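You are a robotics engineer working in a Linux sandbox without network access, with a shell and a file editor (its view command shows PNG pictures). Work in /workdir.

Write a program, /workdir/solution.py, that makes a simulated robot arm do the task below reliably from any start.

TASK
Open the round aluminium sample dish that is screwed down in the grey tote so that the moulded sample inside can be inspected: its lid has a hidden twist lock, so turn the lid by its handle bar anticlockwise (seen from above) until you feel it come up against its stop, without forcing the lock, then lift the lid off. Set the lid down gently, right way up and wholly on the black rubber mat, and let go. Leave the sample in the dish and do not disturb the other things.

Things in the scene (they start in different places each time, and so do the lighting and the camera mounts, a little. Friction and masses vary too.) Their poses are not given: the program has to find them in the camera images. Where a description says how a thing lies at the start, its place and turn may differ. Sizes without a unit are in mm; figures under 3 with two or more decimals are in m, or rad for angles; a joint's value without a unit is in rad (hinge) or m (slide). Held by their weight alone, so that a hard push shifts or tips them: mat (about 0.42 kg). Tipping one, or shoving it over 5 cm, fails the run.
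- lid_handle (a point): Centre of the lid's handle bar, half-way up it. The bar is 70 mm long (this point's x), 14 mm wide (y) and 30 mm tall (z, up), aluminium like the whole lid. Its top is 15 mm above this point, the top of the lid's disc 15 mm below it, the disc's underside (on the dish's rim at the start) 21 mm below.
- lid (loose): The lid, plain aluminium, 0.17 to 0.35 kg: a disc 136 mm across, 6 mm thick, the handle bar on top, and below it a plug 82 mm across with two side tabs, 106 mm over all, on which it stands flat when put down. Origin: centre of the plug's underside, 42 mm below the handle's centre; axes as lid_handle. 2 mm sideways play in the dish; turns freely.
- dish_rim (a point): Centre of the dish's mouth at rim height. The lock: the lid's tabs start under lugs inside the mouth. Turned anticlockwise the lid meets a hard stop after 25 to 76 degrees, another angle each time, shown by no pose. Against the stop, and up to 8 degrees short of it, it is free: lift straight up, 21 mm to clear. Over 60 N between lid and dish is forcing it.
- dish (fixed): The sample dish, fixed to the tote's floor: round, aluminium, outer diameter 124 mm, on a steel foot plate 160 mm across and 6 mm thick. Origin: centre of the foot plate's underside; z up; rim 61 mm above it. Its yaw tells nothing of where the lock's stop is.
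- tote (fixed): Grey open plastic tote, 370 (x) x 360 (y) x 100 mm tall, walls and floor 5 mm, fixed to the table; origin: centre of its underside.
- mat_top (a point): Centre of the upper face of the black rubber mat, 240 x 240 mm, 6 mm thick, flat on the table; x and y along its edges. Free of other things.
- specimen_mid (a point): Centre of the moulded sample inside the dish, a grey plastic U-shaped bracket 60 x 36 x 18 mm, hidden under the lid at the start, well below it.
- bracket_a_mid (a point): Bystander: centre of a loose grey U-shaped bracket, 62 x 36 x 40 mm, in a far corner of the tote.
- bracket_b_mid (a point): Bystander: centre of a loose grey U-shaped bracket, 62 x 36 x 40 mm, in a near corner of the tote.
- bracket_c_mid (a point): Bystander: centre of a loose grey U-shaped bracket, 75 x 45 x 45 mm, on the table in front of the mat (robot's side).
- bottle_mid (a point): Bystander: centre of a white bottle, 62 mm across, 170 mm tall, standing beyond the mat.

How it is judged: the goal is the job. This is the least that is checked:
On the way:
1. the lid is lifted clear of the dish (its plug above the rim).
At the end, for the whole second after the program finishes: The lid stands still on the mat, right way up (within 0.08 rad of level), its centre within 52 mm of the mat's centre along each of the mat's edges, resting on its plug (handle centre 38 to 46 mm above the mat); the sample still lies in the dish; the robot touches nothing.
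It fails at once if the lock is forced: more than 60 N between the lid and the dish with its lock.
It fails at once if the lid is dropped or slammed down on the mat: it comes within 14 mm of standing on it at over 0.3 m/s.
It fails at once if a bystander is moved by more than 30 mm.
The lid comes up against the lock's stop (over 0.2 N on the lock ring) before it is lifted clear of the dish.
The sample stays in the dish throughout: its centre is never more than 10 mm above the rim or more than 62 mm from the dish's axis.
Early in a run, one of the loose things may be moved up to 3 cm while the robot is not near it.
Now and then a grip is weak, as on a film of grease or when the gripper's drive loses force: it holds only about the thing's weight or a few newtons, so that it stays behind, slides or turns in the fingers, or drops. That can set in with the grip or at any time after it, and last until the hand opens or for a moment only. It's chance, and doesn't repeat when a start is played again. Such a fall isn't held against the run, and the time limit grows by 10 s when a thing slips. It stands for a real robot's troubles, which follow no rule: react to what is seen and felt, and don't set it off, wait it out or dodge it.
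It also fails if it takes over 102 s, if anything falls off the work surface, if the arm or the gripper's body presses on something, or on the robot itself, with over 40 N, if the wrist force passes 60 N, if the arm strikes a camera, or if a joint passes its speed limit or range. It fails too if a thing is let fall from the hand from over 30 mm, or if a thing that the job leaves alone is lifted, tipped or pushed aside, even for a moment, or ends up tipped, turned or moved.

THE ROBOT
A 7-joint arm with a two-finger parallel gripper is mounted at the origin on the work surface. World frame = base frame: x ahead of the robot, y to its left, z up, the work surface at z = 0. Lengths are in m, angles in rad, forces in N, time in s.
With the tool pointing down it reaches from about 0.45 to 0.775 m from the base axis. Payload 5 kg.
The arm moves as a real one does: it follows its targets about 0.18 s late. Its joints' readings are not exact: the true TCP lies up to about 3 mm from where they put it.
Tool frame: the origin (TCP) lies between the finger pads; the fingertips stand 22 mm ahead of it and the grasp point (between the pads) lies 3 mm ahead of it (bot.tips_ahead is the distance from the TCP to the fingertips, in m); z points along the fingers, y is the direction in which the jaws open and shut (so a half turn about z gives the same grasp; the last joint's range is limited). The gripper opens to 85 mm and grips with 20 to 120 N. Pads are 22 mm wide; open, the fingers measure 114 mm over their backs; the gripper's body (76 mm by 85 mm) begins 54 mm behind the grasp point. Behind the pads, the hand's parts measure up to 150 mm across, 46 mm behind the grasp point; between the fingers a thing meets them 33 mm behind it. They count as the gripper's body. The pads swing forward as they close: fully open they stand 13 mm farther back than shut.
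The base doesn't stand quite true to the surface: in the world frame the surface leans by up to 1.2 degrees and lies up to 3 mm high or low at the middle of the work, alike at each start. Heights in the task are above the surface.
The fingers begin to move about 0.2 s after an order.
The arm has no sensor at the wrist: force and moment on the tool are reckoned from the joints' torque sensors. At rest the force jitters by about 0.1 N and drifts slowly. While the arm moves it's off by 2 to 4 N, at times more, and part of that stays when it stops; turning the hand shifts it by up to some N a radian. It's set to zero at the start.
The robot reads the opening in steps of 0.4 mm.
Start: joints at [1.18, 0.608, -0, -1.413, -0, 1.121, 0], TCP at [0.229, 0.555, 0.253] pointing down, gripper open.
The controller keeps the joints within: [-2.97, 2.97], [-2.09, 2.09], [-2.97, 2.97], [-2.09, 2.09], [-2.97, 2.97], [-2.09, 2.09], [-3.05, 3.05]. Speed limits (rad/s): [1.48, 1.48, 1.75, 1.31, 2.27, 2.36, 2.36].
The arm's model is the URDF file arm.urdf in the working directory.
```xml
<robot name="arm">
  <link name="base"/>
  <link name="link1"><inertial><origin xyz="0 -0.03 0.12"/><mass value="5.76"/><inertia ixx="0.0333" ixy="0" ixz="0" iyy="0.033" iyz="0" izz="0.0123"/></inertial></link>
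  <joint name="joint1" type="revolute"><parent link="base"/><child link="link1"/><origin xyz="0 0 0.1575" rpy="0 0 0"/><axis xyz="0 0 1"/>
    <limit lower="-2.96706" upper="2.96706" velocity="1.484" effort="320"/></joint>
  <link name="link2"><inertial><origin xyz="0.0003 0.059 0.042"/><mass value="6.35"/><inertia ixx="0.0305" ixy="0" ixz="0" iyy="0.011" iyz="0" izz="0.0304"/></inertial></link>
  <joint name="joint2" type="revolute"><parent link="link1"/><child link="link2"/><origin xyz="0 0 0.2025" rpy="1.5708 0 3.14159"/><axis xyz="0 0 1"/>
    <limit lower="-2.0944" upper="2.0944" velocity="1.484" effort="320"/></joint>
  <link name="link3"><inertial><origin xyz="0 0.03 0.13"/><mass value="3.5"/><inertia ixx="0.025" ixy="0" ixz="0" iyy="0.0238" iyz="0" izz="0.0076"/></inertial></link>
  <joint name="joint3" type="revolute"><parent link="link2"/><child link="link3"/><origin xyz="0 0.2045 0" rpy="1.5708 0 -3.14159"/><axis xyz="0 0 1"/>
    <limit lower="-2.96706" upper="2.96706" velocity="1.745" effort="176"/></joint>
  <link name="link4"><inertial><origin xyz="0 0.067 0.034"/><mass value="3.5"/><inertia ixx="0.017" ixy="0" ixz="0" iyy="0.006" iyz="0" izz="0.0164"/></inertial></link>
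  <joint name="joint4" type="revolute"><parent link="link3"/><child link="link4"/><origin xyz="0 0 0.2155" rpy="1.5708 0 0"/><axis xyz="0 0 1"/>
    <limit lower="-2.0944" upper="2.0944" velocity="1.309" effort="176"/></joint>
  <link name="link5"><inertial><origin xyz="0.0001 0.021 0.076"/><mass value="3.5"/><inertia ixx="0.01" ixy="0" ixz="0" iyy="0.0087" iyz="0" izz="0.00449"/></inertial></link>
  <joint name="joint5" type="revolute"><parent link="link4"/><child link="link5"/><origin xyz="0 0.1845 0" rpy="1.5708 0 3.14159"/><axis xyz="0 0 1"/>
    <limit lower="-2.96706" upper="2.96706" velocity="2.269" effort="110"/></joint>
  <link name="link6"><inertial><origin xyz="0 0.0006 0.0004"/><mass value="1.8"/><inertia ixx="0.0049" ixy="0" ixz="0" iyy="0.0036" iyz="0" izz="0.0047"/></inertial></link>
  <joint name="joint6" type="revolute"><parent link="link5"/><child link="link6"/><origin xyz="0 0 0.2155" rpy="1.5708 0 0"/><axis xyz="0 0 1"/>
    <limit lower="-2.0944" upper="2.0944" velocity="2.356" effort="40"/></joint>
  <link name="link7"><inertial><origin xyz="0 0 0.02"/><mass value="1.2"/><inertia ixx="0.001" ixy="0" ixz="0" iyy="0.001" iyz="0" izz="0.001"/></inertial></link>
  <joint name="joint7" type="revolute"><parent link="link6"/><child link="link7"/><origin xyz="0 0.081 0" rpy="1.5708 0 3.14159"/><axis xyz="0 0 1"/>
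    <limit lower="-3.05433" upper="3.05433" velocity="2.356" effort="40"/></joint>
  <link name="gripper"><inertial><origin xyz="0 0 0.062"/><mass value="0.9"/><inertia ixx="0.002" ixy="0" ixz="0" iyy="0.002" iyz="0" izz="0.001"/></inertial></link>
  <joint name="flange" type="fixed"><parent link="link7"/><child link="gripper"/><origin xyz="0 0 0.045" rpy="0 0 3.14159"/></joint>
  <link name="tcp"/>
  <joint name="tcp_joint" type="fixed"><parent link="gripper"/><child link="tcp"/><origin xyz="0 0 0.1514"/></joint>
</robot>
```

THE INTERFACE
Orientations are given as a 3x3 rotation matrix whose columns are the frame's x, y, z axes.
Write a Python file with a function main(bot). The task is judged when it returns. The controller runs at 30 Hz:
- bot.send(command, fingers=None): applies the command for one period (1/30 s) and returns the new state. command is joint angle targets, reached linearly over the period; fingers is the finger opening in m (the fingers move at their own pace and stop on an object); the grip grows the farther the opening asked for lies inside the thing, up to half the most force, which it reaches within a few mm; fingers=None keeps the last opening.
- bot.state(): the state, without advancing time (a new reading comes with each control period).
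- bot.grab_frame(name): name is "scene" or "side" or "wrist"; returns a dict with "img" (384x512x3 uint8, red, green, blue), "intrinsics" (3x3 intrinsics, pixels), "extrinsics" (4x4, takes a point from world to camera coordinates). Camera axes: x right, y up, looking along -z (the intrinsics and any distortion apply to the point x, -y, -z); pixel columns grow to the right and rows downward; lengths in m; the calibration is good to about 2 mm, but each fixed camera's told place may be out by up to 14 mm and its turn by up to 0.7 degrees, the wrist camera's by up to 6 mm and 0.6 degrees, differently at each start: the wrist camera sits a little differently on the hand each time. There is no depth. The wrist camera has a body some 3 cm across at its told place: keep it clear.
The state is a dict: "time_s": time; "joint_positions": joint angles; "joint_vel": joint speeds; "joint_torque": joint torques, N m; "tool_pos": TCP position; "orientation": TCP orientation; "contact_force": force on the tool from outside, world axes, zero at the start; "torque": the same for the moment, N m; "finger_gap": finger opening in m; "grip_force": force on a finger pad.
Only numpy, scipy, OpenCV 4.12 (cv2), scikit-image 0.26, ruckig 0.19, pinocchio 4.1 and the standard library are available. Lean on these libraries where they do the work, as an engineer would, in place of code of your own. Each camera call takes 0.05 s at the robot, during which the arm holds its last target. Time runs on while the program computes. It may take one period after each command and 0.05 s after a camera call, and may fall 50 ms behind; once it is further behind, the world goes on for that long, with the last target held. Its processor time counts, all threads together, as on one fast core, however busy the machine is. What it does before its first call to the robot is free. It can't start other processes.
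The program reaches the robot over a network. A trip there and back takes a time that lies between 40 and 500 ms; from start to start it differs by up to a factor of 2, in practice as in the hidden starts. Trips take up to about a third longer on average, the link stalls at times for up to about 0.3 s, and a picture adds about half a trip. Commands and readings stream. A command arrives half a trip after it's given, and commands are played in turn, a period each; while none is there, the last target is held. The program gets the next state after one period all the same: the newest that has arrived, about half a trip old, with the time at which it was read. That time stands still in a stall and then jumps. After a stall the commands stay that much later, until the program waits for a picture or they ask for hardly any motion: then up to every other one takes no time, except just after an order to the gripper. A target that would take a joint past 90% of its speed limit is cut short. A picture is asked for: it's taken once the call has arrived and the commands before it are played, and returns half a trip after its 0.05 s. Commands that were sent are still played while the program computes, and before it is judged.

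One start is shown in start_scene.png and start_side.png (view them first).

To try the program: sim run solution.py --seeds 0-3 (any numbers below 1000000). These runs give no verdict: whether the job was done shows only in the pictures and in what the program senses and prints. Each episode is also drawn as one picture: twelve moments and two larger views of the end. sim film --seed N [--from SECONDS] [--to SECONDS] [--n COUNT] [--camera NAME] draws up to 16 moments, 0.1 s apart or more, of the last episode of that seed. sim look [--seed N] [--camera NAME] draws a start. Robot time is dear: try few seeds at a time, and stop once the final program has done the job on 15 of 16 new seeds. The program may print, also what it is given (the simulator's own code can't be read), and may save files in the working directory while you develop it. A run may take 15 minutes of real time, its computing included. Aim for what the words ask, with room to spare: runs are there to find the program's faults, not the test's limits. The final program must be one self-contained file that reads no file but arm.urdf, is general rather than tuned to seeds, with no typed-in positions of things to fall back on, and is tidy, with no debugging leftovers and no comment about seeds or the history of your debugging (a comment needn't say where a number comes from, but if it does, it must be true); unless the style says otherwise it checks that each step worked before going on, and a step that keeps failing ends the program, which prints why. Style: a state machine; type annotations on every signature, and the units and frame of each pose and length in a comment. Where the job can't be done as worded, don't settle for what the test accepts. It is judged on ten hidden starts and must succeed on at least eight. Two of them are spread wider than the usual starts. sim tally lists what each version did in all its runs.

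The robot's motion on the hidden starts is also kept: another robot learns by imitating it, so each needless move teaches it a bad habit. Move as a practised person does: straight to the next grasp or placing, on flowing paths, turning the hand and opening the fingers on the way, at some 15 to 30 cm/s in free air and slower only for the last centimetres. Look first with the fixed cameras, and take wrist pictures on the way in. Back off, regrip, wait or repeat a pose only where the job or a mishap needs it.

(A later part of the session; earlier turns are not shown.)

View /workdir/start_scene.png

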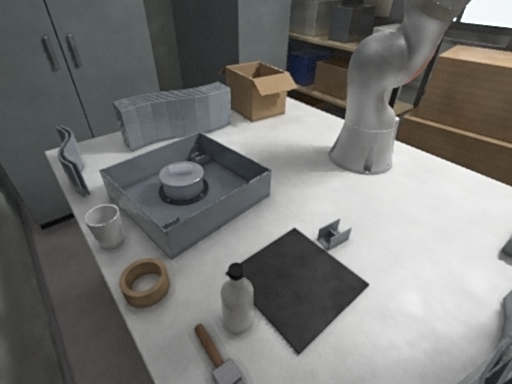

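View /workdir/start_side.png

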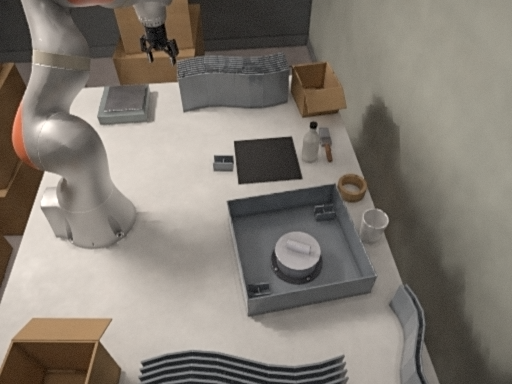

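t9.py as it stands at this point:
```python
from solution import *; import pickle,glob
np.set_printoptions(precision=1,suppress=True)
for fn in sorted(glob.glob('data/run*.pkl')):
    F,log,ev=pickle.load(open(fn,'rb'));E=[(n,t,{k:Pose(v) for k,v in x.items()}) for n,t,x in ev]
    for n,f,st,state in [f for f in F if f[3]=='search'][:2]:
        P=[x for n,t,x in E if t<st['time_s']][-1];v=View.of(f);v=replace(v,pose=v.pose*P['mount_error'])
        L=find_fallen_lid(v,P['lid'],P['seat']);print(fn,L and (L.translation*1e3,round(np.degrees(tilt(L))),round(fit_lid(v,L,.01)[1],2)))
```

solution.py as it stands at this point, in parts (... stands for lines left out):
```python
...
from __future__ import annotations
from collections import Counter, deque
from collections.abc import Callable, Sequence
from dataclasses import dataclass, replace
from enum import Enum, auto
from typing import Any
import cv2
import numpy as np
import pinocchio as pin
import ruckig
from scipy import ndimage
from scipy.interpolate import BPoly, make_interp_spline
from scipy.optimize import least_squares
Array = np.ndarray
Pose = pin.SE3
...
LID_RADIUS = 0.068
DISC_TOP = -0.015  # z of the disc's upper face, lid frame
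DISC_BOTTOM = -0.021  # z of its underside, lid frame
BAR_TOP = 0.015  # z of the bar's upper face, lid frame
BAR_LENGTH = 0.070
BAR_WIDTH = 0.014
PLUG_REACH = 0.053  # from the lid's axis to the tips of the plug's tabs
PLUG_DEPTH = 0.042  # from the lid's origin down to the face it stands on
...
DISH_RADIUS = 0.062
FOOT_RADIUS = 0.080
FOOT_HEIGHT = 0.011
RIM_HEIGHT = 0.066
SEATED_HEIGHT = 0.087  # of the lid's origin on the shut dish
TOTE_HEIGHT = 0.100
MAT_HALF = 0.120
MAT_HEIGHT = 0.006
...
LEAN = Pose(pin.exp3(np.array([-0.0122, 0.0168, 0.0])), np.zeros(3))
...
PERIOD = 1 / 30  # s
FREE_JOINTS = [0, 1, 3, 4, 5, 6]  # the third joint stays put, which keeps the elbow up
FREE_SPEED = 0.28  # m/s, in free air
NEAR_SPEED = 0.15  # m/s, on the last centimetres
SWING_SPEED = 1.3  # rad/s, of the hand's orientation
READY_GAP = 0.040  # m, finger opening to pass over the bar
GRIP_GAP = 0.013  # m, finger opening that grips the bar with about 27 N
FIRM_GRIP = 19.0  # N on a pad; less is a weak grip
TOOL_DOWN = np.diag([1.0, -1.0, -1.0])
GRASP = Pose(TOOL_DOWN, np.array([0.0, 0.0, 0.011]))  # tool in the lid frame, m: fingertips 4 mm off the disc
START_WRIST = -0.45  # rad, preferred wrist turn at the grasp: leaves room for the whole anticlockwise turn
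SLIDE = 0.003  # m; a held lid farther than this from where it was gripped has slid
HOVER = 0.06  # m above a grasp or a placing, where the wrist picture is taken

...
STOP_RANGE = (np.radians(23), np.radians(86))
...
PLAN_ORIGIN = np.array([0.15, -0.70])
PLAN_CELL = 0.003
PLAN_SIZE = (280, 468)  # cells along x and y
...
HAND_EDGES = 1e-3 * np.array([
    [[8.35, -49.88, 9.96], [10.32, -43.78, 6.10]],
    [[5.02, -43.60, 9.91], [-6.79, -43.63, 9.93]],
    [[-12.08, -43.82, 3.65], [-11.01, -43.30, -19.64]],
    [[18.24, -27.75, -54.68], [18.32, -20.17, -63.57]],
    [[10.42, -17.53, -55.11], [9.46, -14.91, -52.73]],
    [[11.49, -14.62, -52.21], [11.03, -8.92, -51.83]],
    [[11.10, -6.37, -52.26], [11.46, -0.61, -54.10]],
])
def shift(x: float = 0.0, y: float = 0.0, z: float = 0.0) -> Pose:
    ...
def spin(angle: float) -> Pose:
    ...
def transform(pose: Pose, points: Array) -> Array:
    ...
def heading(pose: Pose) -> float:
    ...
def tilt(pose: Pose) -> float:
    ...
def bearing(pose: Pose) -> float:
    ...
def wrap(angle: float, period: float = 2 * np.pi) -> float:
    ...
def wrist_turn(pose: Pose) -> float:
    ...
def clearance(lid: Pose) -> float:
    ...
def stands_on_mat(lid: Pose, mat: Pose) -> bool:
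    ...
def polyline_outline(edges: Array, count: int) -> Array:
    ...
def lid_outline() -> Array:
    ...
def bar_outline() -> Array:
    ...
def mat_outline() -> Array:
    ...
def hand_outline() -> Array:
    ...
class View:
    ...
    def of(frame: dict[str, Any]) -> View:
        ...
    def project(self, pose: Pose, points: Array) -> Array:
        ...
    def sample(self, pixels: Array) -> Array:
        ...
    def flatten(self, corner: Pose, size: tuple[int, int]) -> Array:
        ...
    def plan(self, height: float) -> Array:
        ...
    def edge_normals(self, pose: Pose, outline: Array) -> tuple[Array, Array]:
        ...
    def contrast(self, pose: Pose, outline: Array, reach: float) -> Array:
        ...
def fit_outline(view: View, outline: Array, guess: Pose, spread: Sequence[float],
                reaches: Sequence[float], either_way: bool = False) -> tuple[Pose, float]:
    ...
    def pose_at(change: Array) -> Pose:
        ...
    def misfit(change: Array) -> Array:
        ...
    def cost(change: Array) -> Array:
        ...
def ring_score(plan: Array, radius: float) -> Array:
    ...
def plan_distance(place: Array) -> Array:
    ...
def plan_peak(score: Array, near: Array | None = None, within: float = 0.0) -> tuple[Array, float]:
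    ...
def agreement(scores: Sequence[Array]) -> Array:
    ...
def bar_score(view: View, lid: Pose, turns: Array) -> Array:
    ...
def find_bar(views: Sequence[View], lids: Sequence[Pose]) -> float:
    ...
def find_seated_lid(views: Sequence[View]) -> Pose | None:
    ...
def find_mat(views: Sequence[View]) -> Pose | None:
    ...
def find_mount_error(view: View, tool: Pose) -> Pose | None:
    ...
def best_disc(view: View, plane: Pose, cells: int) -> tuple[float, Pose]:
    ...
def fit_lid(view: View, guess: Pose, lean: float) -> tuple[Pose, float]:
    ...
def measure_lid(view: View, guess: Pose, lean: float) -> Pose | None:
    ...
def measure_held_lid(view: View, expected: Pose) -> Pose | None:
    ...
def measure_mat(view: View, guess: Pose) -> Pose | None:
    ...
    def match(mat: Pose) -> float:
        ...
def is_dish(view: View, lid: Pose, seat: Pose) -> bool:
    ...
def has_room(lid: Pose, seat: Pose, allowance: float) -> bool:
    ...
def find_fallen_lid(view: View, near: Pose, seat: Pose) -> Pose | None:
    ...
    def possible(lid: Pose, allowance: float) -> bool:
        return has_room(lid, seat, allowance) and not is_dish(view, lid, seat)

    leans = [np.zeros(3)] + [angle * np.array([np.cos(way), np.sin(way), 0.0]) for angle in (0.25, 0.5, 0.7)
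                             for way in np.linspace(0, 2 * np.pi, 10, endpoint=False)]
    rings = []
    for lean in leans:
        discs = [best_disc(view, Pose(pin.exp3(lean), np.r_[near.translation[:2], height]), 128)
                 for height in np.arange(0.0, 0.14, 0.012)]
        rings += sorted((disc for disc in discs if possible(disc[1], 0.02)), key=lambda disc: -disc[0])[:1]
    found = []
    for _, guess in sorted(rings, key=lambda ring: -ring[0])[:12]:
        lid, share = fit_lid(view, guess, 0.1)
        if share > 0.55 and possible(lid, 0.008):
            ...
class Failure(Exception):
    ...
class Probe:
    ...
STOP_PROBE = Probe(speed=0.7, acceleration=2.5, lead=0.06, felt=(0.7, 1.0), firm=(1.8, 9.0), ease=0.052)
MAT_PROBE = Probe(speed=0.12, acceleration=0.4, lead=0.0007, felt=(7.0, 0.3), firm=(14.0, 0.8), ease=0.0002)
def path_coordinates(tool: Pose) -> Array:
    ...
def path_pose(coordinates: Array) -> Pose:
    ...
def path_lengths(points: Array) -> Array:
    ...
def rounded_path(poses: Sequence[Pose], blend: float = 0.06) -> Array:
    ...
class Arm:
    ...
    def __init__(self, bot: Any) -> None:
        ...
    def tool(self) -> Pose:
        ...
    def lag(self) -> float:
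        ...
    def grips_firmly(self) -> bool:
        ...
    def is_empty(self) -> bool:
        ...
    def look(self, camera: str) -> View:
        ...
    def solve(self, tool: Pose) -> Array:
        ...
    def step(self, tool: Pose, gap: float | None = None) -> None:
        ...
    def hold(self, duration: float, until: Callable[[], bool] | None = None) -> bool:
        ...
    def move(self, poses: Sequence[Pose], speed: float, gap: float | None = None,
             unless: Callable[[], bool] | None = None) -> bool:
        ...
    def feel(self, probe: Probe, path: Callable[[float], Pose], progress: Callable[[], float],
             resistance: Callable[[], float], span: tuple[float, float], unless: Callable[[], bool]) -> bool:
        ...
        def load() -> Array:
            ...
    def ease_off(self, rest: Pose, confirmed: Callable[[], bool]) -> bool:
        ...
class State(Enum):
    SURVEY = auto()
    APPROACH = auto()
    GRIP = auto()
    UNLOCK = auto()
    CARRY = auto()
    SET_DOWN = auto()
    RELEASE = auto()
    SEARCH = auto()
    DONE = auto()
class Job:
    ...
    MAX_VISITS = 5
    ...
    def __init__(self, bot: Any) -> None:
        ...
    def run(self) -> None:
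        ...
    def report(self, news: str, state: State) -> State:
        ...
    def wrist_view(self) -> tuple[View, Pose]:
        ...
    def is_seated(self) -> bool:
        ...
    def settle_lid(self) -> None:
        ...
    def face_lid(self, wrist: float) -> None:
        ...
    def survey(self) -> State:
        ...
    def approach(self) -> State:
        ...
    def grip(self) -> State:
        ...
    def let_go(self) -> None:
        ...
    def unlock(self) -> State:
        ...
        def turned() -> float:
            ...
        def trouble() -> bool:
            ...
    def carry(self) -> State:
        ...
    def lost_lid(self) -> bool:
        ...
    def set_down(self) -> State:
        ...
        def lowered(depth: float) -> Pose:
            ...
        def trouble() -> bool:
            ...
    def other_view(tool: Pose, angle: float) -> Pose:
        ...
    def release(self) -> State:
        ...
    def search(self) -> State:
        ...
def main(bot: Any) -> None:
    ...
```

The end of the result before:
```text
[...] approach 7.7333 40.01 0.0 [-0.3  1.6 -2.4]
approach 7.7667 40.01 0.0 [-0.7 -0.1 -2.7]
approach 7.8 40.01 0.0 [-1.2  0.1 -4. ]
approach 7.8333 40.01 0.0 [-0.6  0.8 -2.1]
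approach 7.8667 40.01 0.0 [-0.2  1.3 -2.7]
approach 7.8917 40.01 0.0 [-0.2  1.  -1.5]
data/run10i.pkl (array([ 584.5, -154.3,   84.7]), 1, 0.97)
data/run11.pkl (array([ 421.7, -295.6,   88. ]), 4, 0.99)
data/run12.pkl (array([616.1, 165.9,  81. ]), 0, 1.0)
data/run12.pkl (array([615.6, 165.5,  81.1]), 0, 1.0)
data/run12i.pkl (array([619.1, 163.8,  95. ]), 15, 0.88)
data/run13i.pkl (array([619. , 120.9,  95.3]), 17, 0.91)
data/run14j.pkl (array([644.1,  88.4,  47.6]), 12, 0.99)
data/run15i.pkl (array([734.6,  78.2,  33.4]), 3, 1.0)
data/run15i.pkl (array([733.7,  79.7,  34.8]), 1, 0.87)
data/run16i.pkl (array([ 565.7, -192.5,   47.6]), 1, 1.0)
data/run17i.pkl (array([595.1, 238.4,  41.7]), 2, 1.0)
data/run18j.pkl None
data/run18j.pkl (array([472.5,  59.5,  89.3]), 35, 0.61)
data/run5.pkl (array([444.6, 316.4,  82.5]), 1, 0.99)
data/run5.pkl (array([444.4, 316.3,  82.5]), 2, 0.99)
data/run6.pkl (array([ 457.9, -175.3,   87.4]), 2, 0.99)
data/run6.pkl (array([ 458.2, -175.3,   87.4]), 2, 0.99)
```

```bash
cd /workdir; sed -i 's/share > 0.55 and possible(lid, 0.008)/share > 0.74 and possible(lid, 0.008)/; s/FIRM_GRIP = 19.0/FIRM_GRIP = 21.0/' solution.py; python3 t9.py | grep -e 18j -e None; awk 'length>120{print FNR": long"}' solution.py; cat solution.py | sed -n '1,75p'
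```

```bash
cd /workdir; sed -n '/^def is_dish/,$p' solution.py
```

```text
data/run18j.pkl None
data/run18j.pkl None
"""Open the twist-lock sample dish and set its lid down on the rubber mat.

Units: m, rad, N, N m, s. Poses are in the world (robot base) frame unless a comment names another.
"""
from __future__ import annotations

from collections import Counter, deque
from collections.abc import Callable, Sequence
from dataclasses import dataclass, replace
from enum import Enum, auto
from typing import Any

import cv2
import numpy as np
import pinocchio as pin
import ruckig
from scipy import ndimage
from scipy.interpolate import BPoly, make_interp_spline
from scipy.optimize import least_squares

Array = np.ndarray
Pose = pin.SE3

# The lid. Its frame: origin at the centre of the handle bar, x along the bar, z up. Lengths in m.
LID_RADIUS = 0.068
DISC_TOP = -0.015  # z of the disc's upper face, lid frame
DISC_BOTTOM = -0.021  # z of its underside, lid frame
BAR_TOP = 0.015  # z of the bar's upper face, lid frame
BAR_LENGTH = 0.070
BAR_WIDTH = 0.014
PLUG_REACH = 0.053  # from the lid's axis to the tips of the plug's tabs
PLUG_DEPTH = 0.042  # from the lid's origin down to the face it stands on

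# The dish, tote and mat: sizes, and heights above the work surface, in m.
DISH_RADIUS = 0.062
FOOT_RADIUS = 0.080
FOOT_HEIGHT = 0.011
RIM_HEIGHT = 0.066
SEATED_HEIGHT = 0.087  # of the lid's origin on the shut dish
TOTE_HEIGHT = 0.100
MAT_HALF = 0.120
MAT_HEIGHT = 0.006

# The work surface's lean in the world frame, the same at every start: a pure turn, rad.
# Measured with the wrist camera, from the mat's tilt and from the lid's height at several places.
LEAN = Pose(pin.exp3(np.array([-0.0122, 0.0168, 0.0])), np.zeros(3))

# The robot.
PERIOD = 1 / 30  # s
FREE_JOINTS = [0, 1, 3, 4, 5, 6]  # the third joint stays put, which keeps the elbow up
FREE_SPEED = 0.28  # m/s, in free air
NEAR_SPEED = 0.15  # m/s, on the last centimetres
SWING_SPEED = 1.3  # rad/s, of the hand's orientation
READY_GAP = 0.040  # m, finger opening to pass over the bar
GRIP_GAP = 0.013  # m, finger opening that grips the bar with about 27 N
FIRM_GRIP = 21.0  # N on a pad; less is a weak grip
TOOL_DOWN = np.diag([1.0, -1.0, -1.0])
GRASP = Pose(TOOL_DOWN, np.array([0.0, 0.0, 0.011]))  # tool in the lid frame, m: fingertips 4 mm off the disc
START_WRIST = -0.45  # rad, preferred wrist turn at the grasp: leaves room for the whole anticlockwise turn
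SLIDE = 0.003  # m; a held lid farther than this from where it was gripped has slid
HOVER = 0.06  # m above a grasp or a placing, where the wrist picture is taken

# The lock's stop lies between these turns from the start, rad, with an allowance for measuring the bar.
STOP_RANGE = (np.radians(23), np.radians(86))

# Plan views cover the table in front of the robot: world (x, y) of the first cell and cell size, in m.
PLAN_ORIGIN = np.array([0.15, -0.70])
PLAN_CELL = 0.003
PLAN_SIZE = (280, 468)  # cells along x and y

# Straight pieces of the -y half of the open hand's silhouette, as the wrist camera sees it:
# pairs of end points, tool frame, m. Fitted to wrist pictures of the hand.
HAND_EDGES = 1e-3 * np.array([
    [[8.35, -49.88, 9.96], [10.32, -43.78, 6.10]],
    [[5.02, -43.60, 9.91], [-6.79, -43.63, 9.93]],
```

```text
def is_dish(view: View, lid: Pose, seat: Pose) -> bool:
    """Whether a supposed lid is really a circle of the open dish, on which the lid sat at seat (world poses)."""
    floor = seat * shift(z=-SEATED_HEIGHT)
    eye = floor.actInv(view.pose).translation  # from the work surface under the dish, m
    ray = floor.actInv(lid * shift(z=DISC_TOP)).translation - eye
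    for height, least, most in ((RIM_HEIGHT, 0.0, LID_RADIUS - 0.003), (FOOT_HEIGHT, 0.076, 0.083)):
        scale = (height - eye[2]) / ray[2]
        if np.hypot(*(eye + scale * ray)[:2]) < 0.008 and least < scale * LID_RADIUS < most:
            return True
    return False


def has_room(lid: Pose, seat: Pose, allowance: float) -> bool:
    """Whether a lid at a world pose sinks less than allowance, m, into the table and into the dish under seat."""
    placed = (seat * shift(z=-SEATED_HEIGHT)).actInv(lid)  # from the work surface under the dish, m
    rings = np.concatenate([lid_outline()[:, 0] * [share, share, 0.0] for share in (0.4, 0.7, 1.0)])
    underside = transform(placed * shift(z=DISC_BOTTOM), rings)
    sunk = np.minimum(DISH_RADIUS - np.hypot(underside[:, 0], underside[:, 1]), RIM_HEIGHT - underside[:, 2])
    return bool(clearance(placed) > -allowance and sunk.max() < allowance)


def find_fallen_lid(view: View, near: Pose, seat: Pose) -> Pose | None:
    """World pose of a lid that lies handle up, level or leaning, below near; seat is where it sat on the dish."""
    def possible(lid: Pose, allowance: float) -> bool:
        return has_room(lid, seat, allowance) and not is_dish(view, lid, seat)

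    leans = [np.zeros(3)] + [angle * np.array([np.cos(way), np.sin(way), 0.0]) for angle in (0.25, 0.5, 0.7)
                             for way in np.linspace(0, 2 * np.pi, 10, endpoint=False)]
    rings = []
    for lean in leans:
        discs = [best_disc(view, Pose(pin.exp3(lean), np.r_[near.translation[:2], height]), 128)
                 for height in np.arange(0.0, 0.14, 0.012)]
        rings += sorted((disc for disc in discs if possible(disc[1], 0.02)), key=lambda disc: -disc[0])[:1]
    found = []
    for _, guess in sorted(rings, key=lambda ring: -ring[0])[:12]:
        lid, share = fit_lid(view, guess, 0.1)
        if share > 0.74 and possible(lid, 0.008):
            lid = lid * spin(find_bar([view], [lid]))
            bar = np.clip(np.abs(view.contrast(lid, bar_outline(), 1.5)) / 15, 0, 1).mean()
            found.append((share + bar, lid))
    return max(found, key=lambda item: item[0])[1] if found else None


# ------------------------------------------------------------------------------------------ motion

class Failure(Exception):
    """The job cannot go on; the message says why."""


@dataclass(frozen=True)
class Probe:
    """How to feel for a hard contact: in m and N for a push, in rad and N m for a turn.

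    Arm and gripper are stiff and readings come late, so the load on a contact is set by how far
    the command has run ahead of the last reading. That lead is capped, even if the link stalls.
    A load is a pair: the reckoned force or moment against the motion, which is noisy, and the
    force on the pads, N, which is steady and rises when the lid is held back.
    """

    speed: float  # per s, where no contact is possible
    acceleration: float  # per s^2
    lead: float  # most that the command may run ahead of the reading
    felt: tuple[float, float]  # a rise of either of these ends the advance
    firm: tuple[float, float]  # the contact is confirmed once the rises, as shares of these, add up to 1
    ease: float  # how far short of the reading at contact the tool comes to rest


STOP_PROBE = Probe(speed=0.7, acceleration=2.5, lead=0.06, felt=(0.7, 1.0), firm=(1.8, 9.0), ease=0.052)
MAT_PROBE = Probe(speed=0.12, acceleration=0.4, lead=0.0007, felt=(7.0, 0.3), firm=(14.0, 0.8), ease=0.0002)


def path_coordinates(tool: Pose) -> Array:
    """A world tool pose as radius (m), bearing (rad), height (m), wrist turn (rad) and two components of its z."""
    return np.r_[np.hypot(*tool.translation[:2]), bearing(tool), tool.translation[2],
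                 wrist_turn(tool), tool.rotation[:2, 2]]


def path_pose(coordinates: Array) -> Pose:
    """The world tool pose for path_coordinates."""
    radius, direction, height, wrist, *lean = coordinates
    z = np.r_[lean, -np.sqrt(1 - np.dot(lean, lean))]
    x = np.cross(z, [-np.sin(direction + wrist), np.cos(direction + wrist), 0.0])
    x /= np.linalg.norm(x)
    return Pose(np.c_[x, np.cross(z, x), z], np.array([radius * np.cos(direction), radius * np.sin(direction), height]))


def path_lengths(points: Array) -> Array:
    """The TCP's travel, m, between successive rows of path_coordinates."""
    steps = np.diff(points[:, :3], axis=0)
    steps[:, 1] *= points[1:, 0]
    return np.linalg.norm(steps, axis=1) + 1e-9


def rounded_path(poses: Sequence[Pose], blend: float = 0.06) -> Array:
    """Rows of path_coordinates through world tool poses, each corner rounded from up to blend, m, before it."""
    corners = np.array([path_coordinates(pose) for pose in poses])
    shares = np.minimum(blend / path_lengths(corners), 0.66)
    shares[1:-1] = np.minimum(shares[1:-1], 0.5)
    points = [corners[:1]]
    for k, corner in enumerate(corners[1:-1]):
        control = [corner + shares[k] * (corners[k] - corner), corner,
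                   corner + shares[k + 1] * (corners[k + 2] - corner)]
        points.append(BPoly(np.array(control)[:, None], [0, 1])(np.linspace(0, 1, 40)))
    return np.concatenate([*points, corners[-1:]])


class Arm:
    """Streams world tool poses to the robot and keeps its newest reading."""

    def __init__(self, bot: Any) -> None:
        self.model = pin.buildModelFromUrdf("arm.urdf")
        self.data = self.model.createData()
        self.tcp = self.model.getFrameId("tcp")
        self.bot = bot
        self.reading: dict[str, Any] = bot.state()
        self.joints = np.array(self.reading["joint_positions"], float)  # last command, rad
        self.target = self.tool  # last commanded tool pose, world, m
        self.picture_times: list[float] = []  # s

    @property
    def tool(self) -> Pose:
        """The tool's pose as last read, world, m."""
        return Pose(np.array(self.reading["orientation"]), np.array(self.reading["tool_pos"]))

    @property
    def lag(self) -> float:
        """Time from a command to the reading of its effect, s: a picture takes 0.05 s and a trip and a half."""
        return 0.24 + (float(np.median(self.picture_times)) - 0.05) / 1.5

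    def grips_firmly(self) -> bool:
        """Whether the pads lie flat on the bar and press on it."""
        return self.reading["grip_force"] > FIRM_GRIP and abs(self.reading["finger_gap"] - BAR_WIDTH) < 0.0012

    def is_empty(self) -> bool:
        """Whether the fingers have shut to the gap asked for without meeting anything."""
        return self.reading["grip_force"] < 0.3 and self.reading["finger_gap"] < GRIP_GAP + 0.0005

    def look(self, camera: str) -> View:
        """Take a picture."""
        asked = self.reading["time_s"]
        frame = self.bot.grab_frame(camera)
        self.reading = self.bot.state()
        self.picture_times.append(self.reading["time_s"] - asked)
        return View.of(frame)

    def solve(self, tool: Pose) -> Array:
        """Joint angles, rad, for a world tool pose close to the last commanded one."""
        joints = self.joints.copy()
        for _ in range(3):
            jacobian = pin.computeFrameJacobian(self.model, self.data, joints, self.tcp, pin.LOCAL)
            pin.framesForwardKinematics(self.model, self.data, joints)
            error = pin.log6(self.data.oMf[self.tcp].actInv(tool)).vector
            joints[FREE_JOINTS] += np.linalg.solve(jacobian[:, FREE_JOINTS], error)
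        if np.linalg.norm(error) > 1e-3 or np.any(np.abs(joints) > self.model.upperPositionLimit - 0.01):
            raise Failure(f"the arm cannot reach {np.round(tool.translation, 3)}")
        return joints

    def step(self, tool: Pose, gap: float | None = None) -> None:
        """Command a world tool pose, and if given a finger opening, m, for one period."""
        self.joints, self.target = self.solve(tool), tool
        self.reading = self.bot.send(self.joints, gap)

    def hold(self, duration: float, until: Callable[[], bool] | None = None) -> bool:
        """Keep the last target for a duration, s, or until a condition is met; return whether it was."""
        for _ in range(round(duration / PERIOD)):
            if until and until():
                return True
            self.step(self.target)
        return False

    def move(self, poses: Sequence[Pose], speed: float, gap: float | None = None,
             unless: Callable[[], bool] | None = None) -> bool:
        """Flow through world tool poses at a speed, m/s; brake and return False once unless() is true."""
        points = rounded_path([self.target, *poses])
        swings = np.linalg.norm(np.diff(points[:, 3:], axis=0), axis=1)
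        times = np.r_[0, np.cumsum(np.maximum(path_lengths(points) / speed, swings / SWING_SPEED))]
        path = make_interp_spline(times, points, k=1)
        clock, now, then = ruckig.Ruckig(1, PERIOD), ruckig.InputParameter(1), ruckig.OutputParameter(1)
        now.current_position, now.target_position = [0.0], [times[-1]]
        now.max_velocity, now.max_acceleration, now.max_jerk = [1.0], [0.6 / speed], [3.0 / speed]
        completed, result = True, ruckig.Result.Working
        while result == ruckig.Result.Working:
            result = clock.update(now, then)
            then.pass_to_input(now)
            self.step(path_pose(path(min(then.new_position[0], times[-1]))), gap)
            gap = None
            if completed and unless and unless():
                completed, now.control_interface = False, ruckig.ControlInterface.Velocity
        return completed

    def feel(self, probe: Probe, path: Callable[[float], Pose], progress: Callable[[], float],
             resistance: Callable[[], float], span: tuple[float, float], unless: Callable[[], bool]) -> bool:
        """Advance along a path of world tool poses until a firm contact, and rest just short of it.

        progress and resistance read the place on the path and the force or moment against the motion, in the
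        probe's units. The contact is expected within span. Returns False if there is none, or once unless() is true.
        """
        def load() -> Array:
            return np.array([resistance(), self.reading["grip_force"]])

        recent = deque([load()], maxlen=24)
        place = speed = 0.0
        creep = probe.lead / self.lag
        false_alarms = 0
        while progress() < span[1] and false_alarms < 4 and not unless():
            braking = np.sqrt(creep ** 2 + 2 * probe.acceleration * max(span[0] - place - speed * PERIOD, 0.0))
            speed = min(speed + probe.acceleration * PERIOD, probe.speed, braking)
            place = max(place, min(place + speed * PERIOD, max(progress(), span[0]) + probe.lead))
            read_at = self.reading["time_s"]
            self.step(path(place))
            if place < 0.7 * probe.lead:  # no effect can have been read yet, and a new grip is still settling
                recent.extend([load()] * 3)
            elif self.reading["time_s"] > read_at:
                recent.append(load())
            unloaded = np.median(recent, axis=0)
            rise = load() - unloaded
            expected = progress() > span[0] and place > 0.7 * probe.lead
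            if np.any(rise > probe.felt) if expected else rise[0] > 1.5 * probe.felt[0]:
                place, speed = progress() - probe.ease, 0.0
                if self.ease_off(path(place), lambda: np.sum((load() - unloaded) / probe.firm) > 1):
                    return True
                false_alarms += 1
        return False

    def ease_off(self, rest: Pose, confirmed: Callable[[], bool]) -> bool:
        """Draw back to a nearby world tool pose; return whether the readings still on their way confirm a contact."""
        start, firm = self.target, confirmed()
        for share in np.linspace(0, 1, 9)[1:]:
            self.step(Pose.Interpolate(start, rest, share))
            firm = firm or confirmed()
        return firm or self.hold(self.lag + 0.3, confirmed)


# ----------------------------------------------------------------------------------------- the job

class State(Enum):
    SURVEY = auto()
    APPROACH = auto()
    GRIP = auto()
    UNLOCK = auto()
    CARRY = auto()
    SET_DOWN = auto()
    RELEASE = auto()
    SEARCH = auto()
    DONE = auto()


class Job:
    """The state machine: each state's method does one step, checks it and returns the next state."""

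    MAX_VISITS = 5

    mount: Pose  # the wrist camera's told pose in the tool frame, m
    mount_error: Pose  # its true pose in the frame of the told one, m
    lid: Pose  # newest estimate, world, m
    mat: Pose  # centre of its upper face, world, m

    def __init__(self, bot: Any) -> None:
        self.arm = Arm(bot)
        self.seat: Pose | None = None  # the lid as it first lay locked on the dish, world, m
        self.slipped = False  # whether the lid has ever slid or dropped
        self.failed_searches = 0

    def run(self) -> None:
        """Step through the states; one that keeps coming up ends the job."""
        steps = {State.SURVEY: self.survey, State.APPROACH: self.approach, State.GRIP: self.grip,
                 State.UNLOCK: self.unlock, State.CARRY: self.carry, State.SET_DOWN: self.set_down,
                 State.RELEASE: self.release, State.SEARCH: self.search}
        visits: Counter[State] = Counter()
        state = State.SURVEY
        while state is not State.DONE:
            visits[state] += 1
            if visits[state] > self.MAX_VISITS:
                raise Failure(f"{state.name} was tried {self.MAX_VISITS} times, with the troubles printed above")
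            state = steps[state]()

    def report(self, news: str, state: State) -> State:
        """Print what has happened and pass on the next state."""
        print(f"{self.arm.reading['time_s']:5.1f} s: {news}")
        return state

    def wrist_view(self) -> tuple[View, Pose]:
        """A wrist picture with the camera's mount corrected, and the tool's world pose when it was taken."""
        view = self.arm.look("wrist")
        return replace(view, pose=view.pose * self.mount_error), view.pose * self.mount.inverse()

    def is_seated(self) -> bool:
        """Whether the lid was last seen down on the dish's rim, where the lock can hold it."""
        return self.seat is None or bool(np.linalg.norm(self.seat.actInv(self.lid).translation) < 0.006)

    def settle_lid(self) -> None:
        """A lid that is down on the rim takes its place and tilt from the dish: only its turn is its own."""
        if self.is_seated():
            self.lid = self.seat * spin(heading(self.seat.actInv(self.lid)))

    def face_lid(self, wrist: float) -> None:
        """Of the bar's two directions, take the one whose grasp is nearer a wrist turn, rad."""
        if abs(wrap(wrist_turn(self.lid) - wrist)) > np.pi / 2:
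            self.lid = self.lid * spin(np.pi)

    def survey(self) -> State:
        """Find lid and mat with the fixed cameras, and the wrist camera's mount from the open hand."""
        views = [self.arm.look("side"), self.arm.look("scene")]
        hand = self.arm.look("wrist")
        found = {"lid": find_seated_lid(views), "mat": find_mat(views), "hand": find_mount_error(hand, self.arm.tool)}
        missing = [name for name, pose in found.items() if pose is None]
        if missing:
            return self.report(f"cannot make out the {' or the '.join(missing)}", State.SURVEY)
        self.lid, self.mat, self.mount_error = found.values()
        self.mount = self.arm.tool.actInv(hand.pose)
        self.face_lid(START_WRIST)
        return State.APPROACH

    def approach(self) -> State:
        """Swing over the lid, measure it with the wrist camera and lower the fingers around its bar."""
        hover = self.lid * shift(z=HOVER) * GRASP
        drop = self.arm.target.translation[2] - hover.translation[2]  # m
        via = [shift(z=0.7 * drop) * hover] if drop > 0.03 else []
        self.arm.move([*via, hover], FREE_SPEED, READY_GAP)
        lid = measure_lid(self.wrist_view()[0], self.lid, 0.003 if self.is_seated() else 0.05)
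        if lid is None or (self.seat is not None and not has_room(lid, self.seat, 0.008)):
            return self.report("the lid is not under the hand", State.APPROACH if self.seat is None else State.SEARCH)
        self.lid = lid
        if self.seat is None:
            if not -2.8 < wrist_turn(lid) < 1.4:
                self.face_lid(START_WRIST)
            self.seat = shift(*lid.translation) * LEAN * spin(heading(self.lid))
        self.settle_lid()
        self.arm.move([self.lid * shift(z=0.03) * GRASP, self.lid * GRASP], NEAR_SPEED)
        return State.GRIP

    def grip(self) -> State:
        """Shut the fingers on the bar and check the grip."""
        self.arm.step(self.arm.target, GRIP_GAP)
        if self.arm.hold(self.arm.lag + 0.8, self.arm.grips_firmly):
            return State.UNLOCK if self.is_seated() else State.CARRY
        missed = self.arm.is_empty()
        self.let_go()
        if missed:
            return self.report("the fingers missed the bar", State.SEARCH)
        self.arm.hold(self.arm.lag + 0.5, lambda: self.arm.reading["finger_gap"] > 0.03)
        return self.report("the grip is weak", State.GRIP)

    def let_go(self) -> None:
        """Open the fingers and give them time to leave the bar."""
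        self.arm.step(self.arm.target, READY_GAP)
        self.arm.hold(0.25)

    def unlock(self) -> State:
        """Turn the lid anticlockwise until it comes up against the stop, and take the load off again."""
        arm, start = self.arm, self.lid
        done = wrap(heading(self.seat.actInv(start)) - 0.7, np.pi) + 0.7  # rad, turned before this grip
        force = np.array(arm.reading["contact_force"])

        def turned() -> float:
            return heading(start.actInv(arm.tool))

        def trouble() -> bool:
            return not arm.grips_firmly() or np.linalg.norm(arm.reading["contact_force"] - force) > 30.0

        felt = arm.feel(STOP_PROBE, lambda angle: start * spin(angle) * GRASP, turned,
                        lambda: -arm.reading["torque"][2], (STOP_RANGE[0] - done, STOP_RANGE[1] - done), trouble)
        self.lid = arm.target * GRASP.inverse()
        angle = done + heading(start.actInv(self.lid)) + STOP_PROBE.ease  # rad
        if felt and angle > STOP_RANGE[0] and arm.grips_firmly():
            return self.report(f"felt the stop after {np.degrees(angle):.0f} degrees", State.CARRY)
        self.let_go()
        if not felt and angle > STOP_RANGE[1]:
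            raise Failure("the lid turned through the lock's whole range without meeting a stop")
        return self.report("the grip weakened or the lid jammed while turning", State.APPROACH)

    def carry(self) -> State:
        """Lift the lid straight up, over the tote's wall and down to just above the mat."""
        surface = self.seat * shift(z=-SEATED_HEIGHT)  # under the dish, world, m
        self.mat = self.mat * shift(z=MAT_HEIGHT - surface.actInv(self.mat).translation[2])
        cruise = TOTE_HEIGHT + PLUG_DEPTH + 0.035  # of the lid's origin above the surface, m
        rise = max(cruise - surface.actInv(self.lid).translation[2], 0.04)  # m
        wrist = wrist_turn(self.lid) + bearing(self.lid) - bearing(self.mat)
        goal = self.mat * spin(bearing(self.mat) + np.clip(wrist, -2.6, 2.6) - heading(self.mat))
        lids = [shift(*(rise * LEAN.rotation[:, 2])) * self.lid, goal * shift(z=cruise - MAT_HEIGHT),
                goal * shift(z=PLUG_DEPTH + HOVER)]
        if self.arm.move([lid * GRASP for lid in lids], FREE_SPEED, unless=self.lost_lid):
            return State.SET_DOWN
        return self.report("the lid slipped out of the fingers", State.SEARCH)

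    def lost_lid(self) -> bool:
        """Whether the lid has left the fingers; until then its estimate follows the hand."""
        if not self.arm.is_empty():
            self.lid = self.arm.tool * GRASP.inverse()
        return self.arm.is_empty()

    def set_down(self) -> State:
        """Measure the mat and how the lid sits in the fingers, then lower it until the mat bears it."""
        arm = self.arm
        view, tool = self.wrist_view()
        if self.lost_lid():
            return self.report("the lid slipped out of the fingers", State.SEARCH)
        expected = tool * GRASP.inverse()
        mat, lid = measure_mat(view, self.mat), measure_held_lid(view, expected)
        if mat is None or lid is None:
            arm.move([shift(z=0.02 if mat is None else 0.0) * self.other_view(arm.target, 0.6)], NEAR_SPEED)
            return self.report(f"cannot make out the {'mat' if mat is None else 'held lid'}", State.SET_DOWN)
        self.mat = mat
        self.slipped |= bool(np.linalg.norm(lid.translation - expected.translation) > SLIDE)
        start, grip = arm.target, arm.reading["grip_force"]
        held = mat.actInv(start * tool.actInv(lid))  # lid in the mat frame, m
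        gap = clearance(held)  # m
        off_centre = held.translation[:2] if gap > 0.02 else np.zeros(2)  # mat frame, m

        def lowered(depth: float) -> Pose:
            share = np.sin(np.pi / 2 * np.clip(depth / max(0.9 * gap, 0.01), 0, 1))
            return shift(*(mat.rotation @ np.r_[-share * off_centre, -depth])) * start

        def trouble() -> bool:
            return self.lost_lid() or (not self.slipped and arm.reading["grip_force"] < grip - 0.7)

        margin = 0.004 if self.slipped else 0.002  # m above the expected touch, from where it is felt for
        if arm.feel(MAT_PROBE, lowered, lambda: (start.translation - arm.tool.translation) @ mat.rotation[:, 2],
                    lambda: arm.reading["contact_force"][2], (gap - margin, gap + 0.012), trouble):
            return self.report("the mat bears the lid", State.RELEASE)
        self.slipped = True
        return self.report("the lid slid in the fingers or did not meet the mat", State.SET_DOWN)

    @staticmethod
    def other_view(tool: Pose, angle: float) -> Pose:
        """A world tool pose turned about its z by an angle, rad, towards the middle of the wrist's range."""
        return tool * spin(np.copysign(angle, wrist_turn(tool)))

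    def release(self) -> State:
        """Let go, draw the hand up and check that the lid stands on the mat."""
        self.let_go()
        self.arm.move([shift(z=HOVER) * self.arm.target], FREE_SPEED)
        standing = shift(z=PLUG_DEPTH - self.mat.actInv(self.lid).translation[2]) * self.lid
        lid = measure_lid(self.wrist_view()[0], standing, 0.01)
        if lid is None or not stands_on_mat(lid, self.mat):
            return self.report("the lid is not standing where it was put", State.SEARCH)
        return self.report("the lid stands on the mat", State.DONE)

    def search(self) -> State:
        """Look down on where the lid was last held and find where it has come to lie."""
        self.slipped = True
        height = 0.22 + 0.02 * self.failed_searches  # world, m
        above = shift(*self.lid.translation[:2], height) * spin(heading(self.arm.target)) * GRASP
        if self.failed_searches or abs(wrist_turn(above)) > 2.8:
            above = self.other_view(above, 1.5)
        self.arm.move([above], FREE_SPEED, READY_GAP)
        view, _ = self.wrist_view()
        lid = find_fallen_lid(view, self.lid, self.seat)
        if lid is None:
            self.failed_searches += 1
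            return self.report("cannot see the lid with its handle up", State.SEARCH)
        self.lid = lid
        mat = measure_mat(view, self.mat)
        if mat is not None and stands_on_mat(lid, mat):
            return self.report("the lid stands on the mat", State.DONE)
        self.settle_lid()
        self.face_lid(float(np.clip(wrist_turn(above), -1.2, 1.2)))
        return State.APPROACH


def main(bot: Any) -> None:
    """Do the job, or say why it had to be given up."""
    cv2.setNumThreads(1)
    try:
        Job(bot).run()
    except Failure as failure:
        print(f"Gave up: {failure}.")
```

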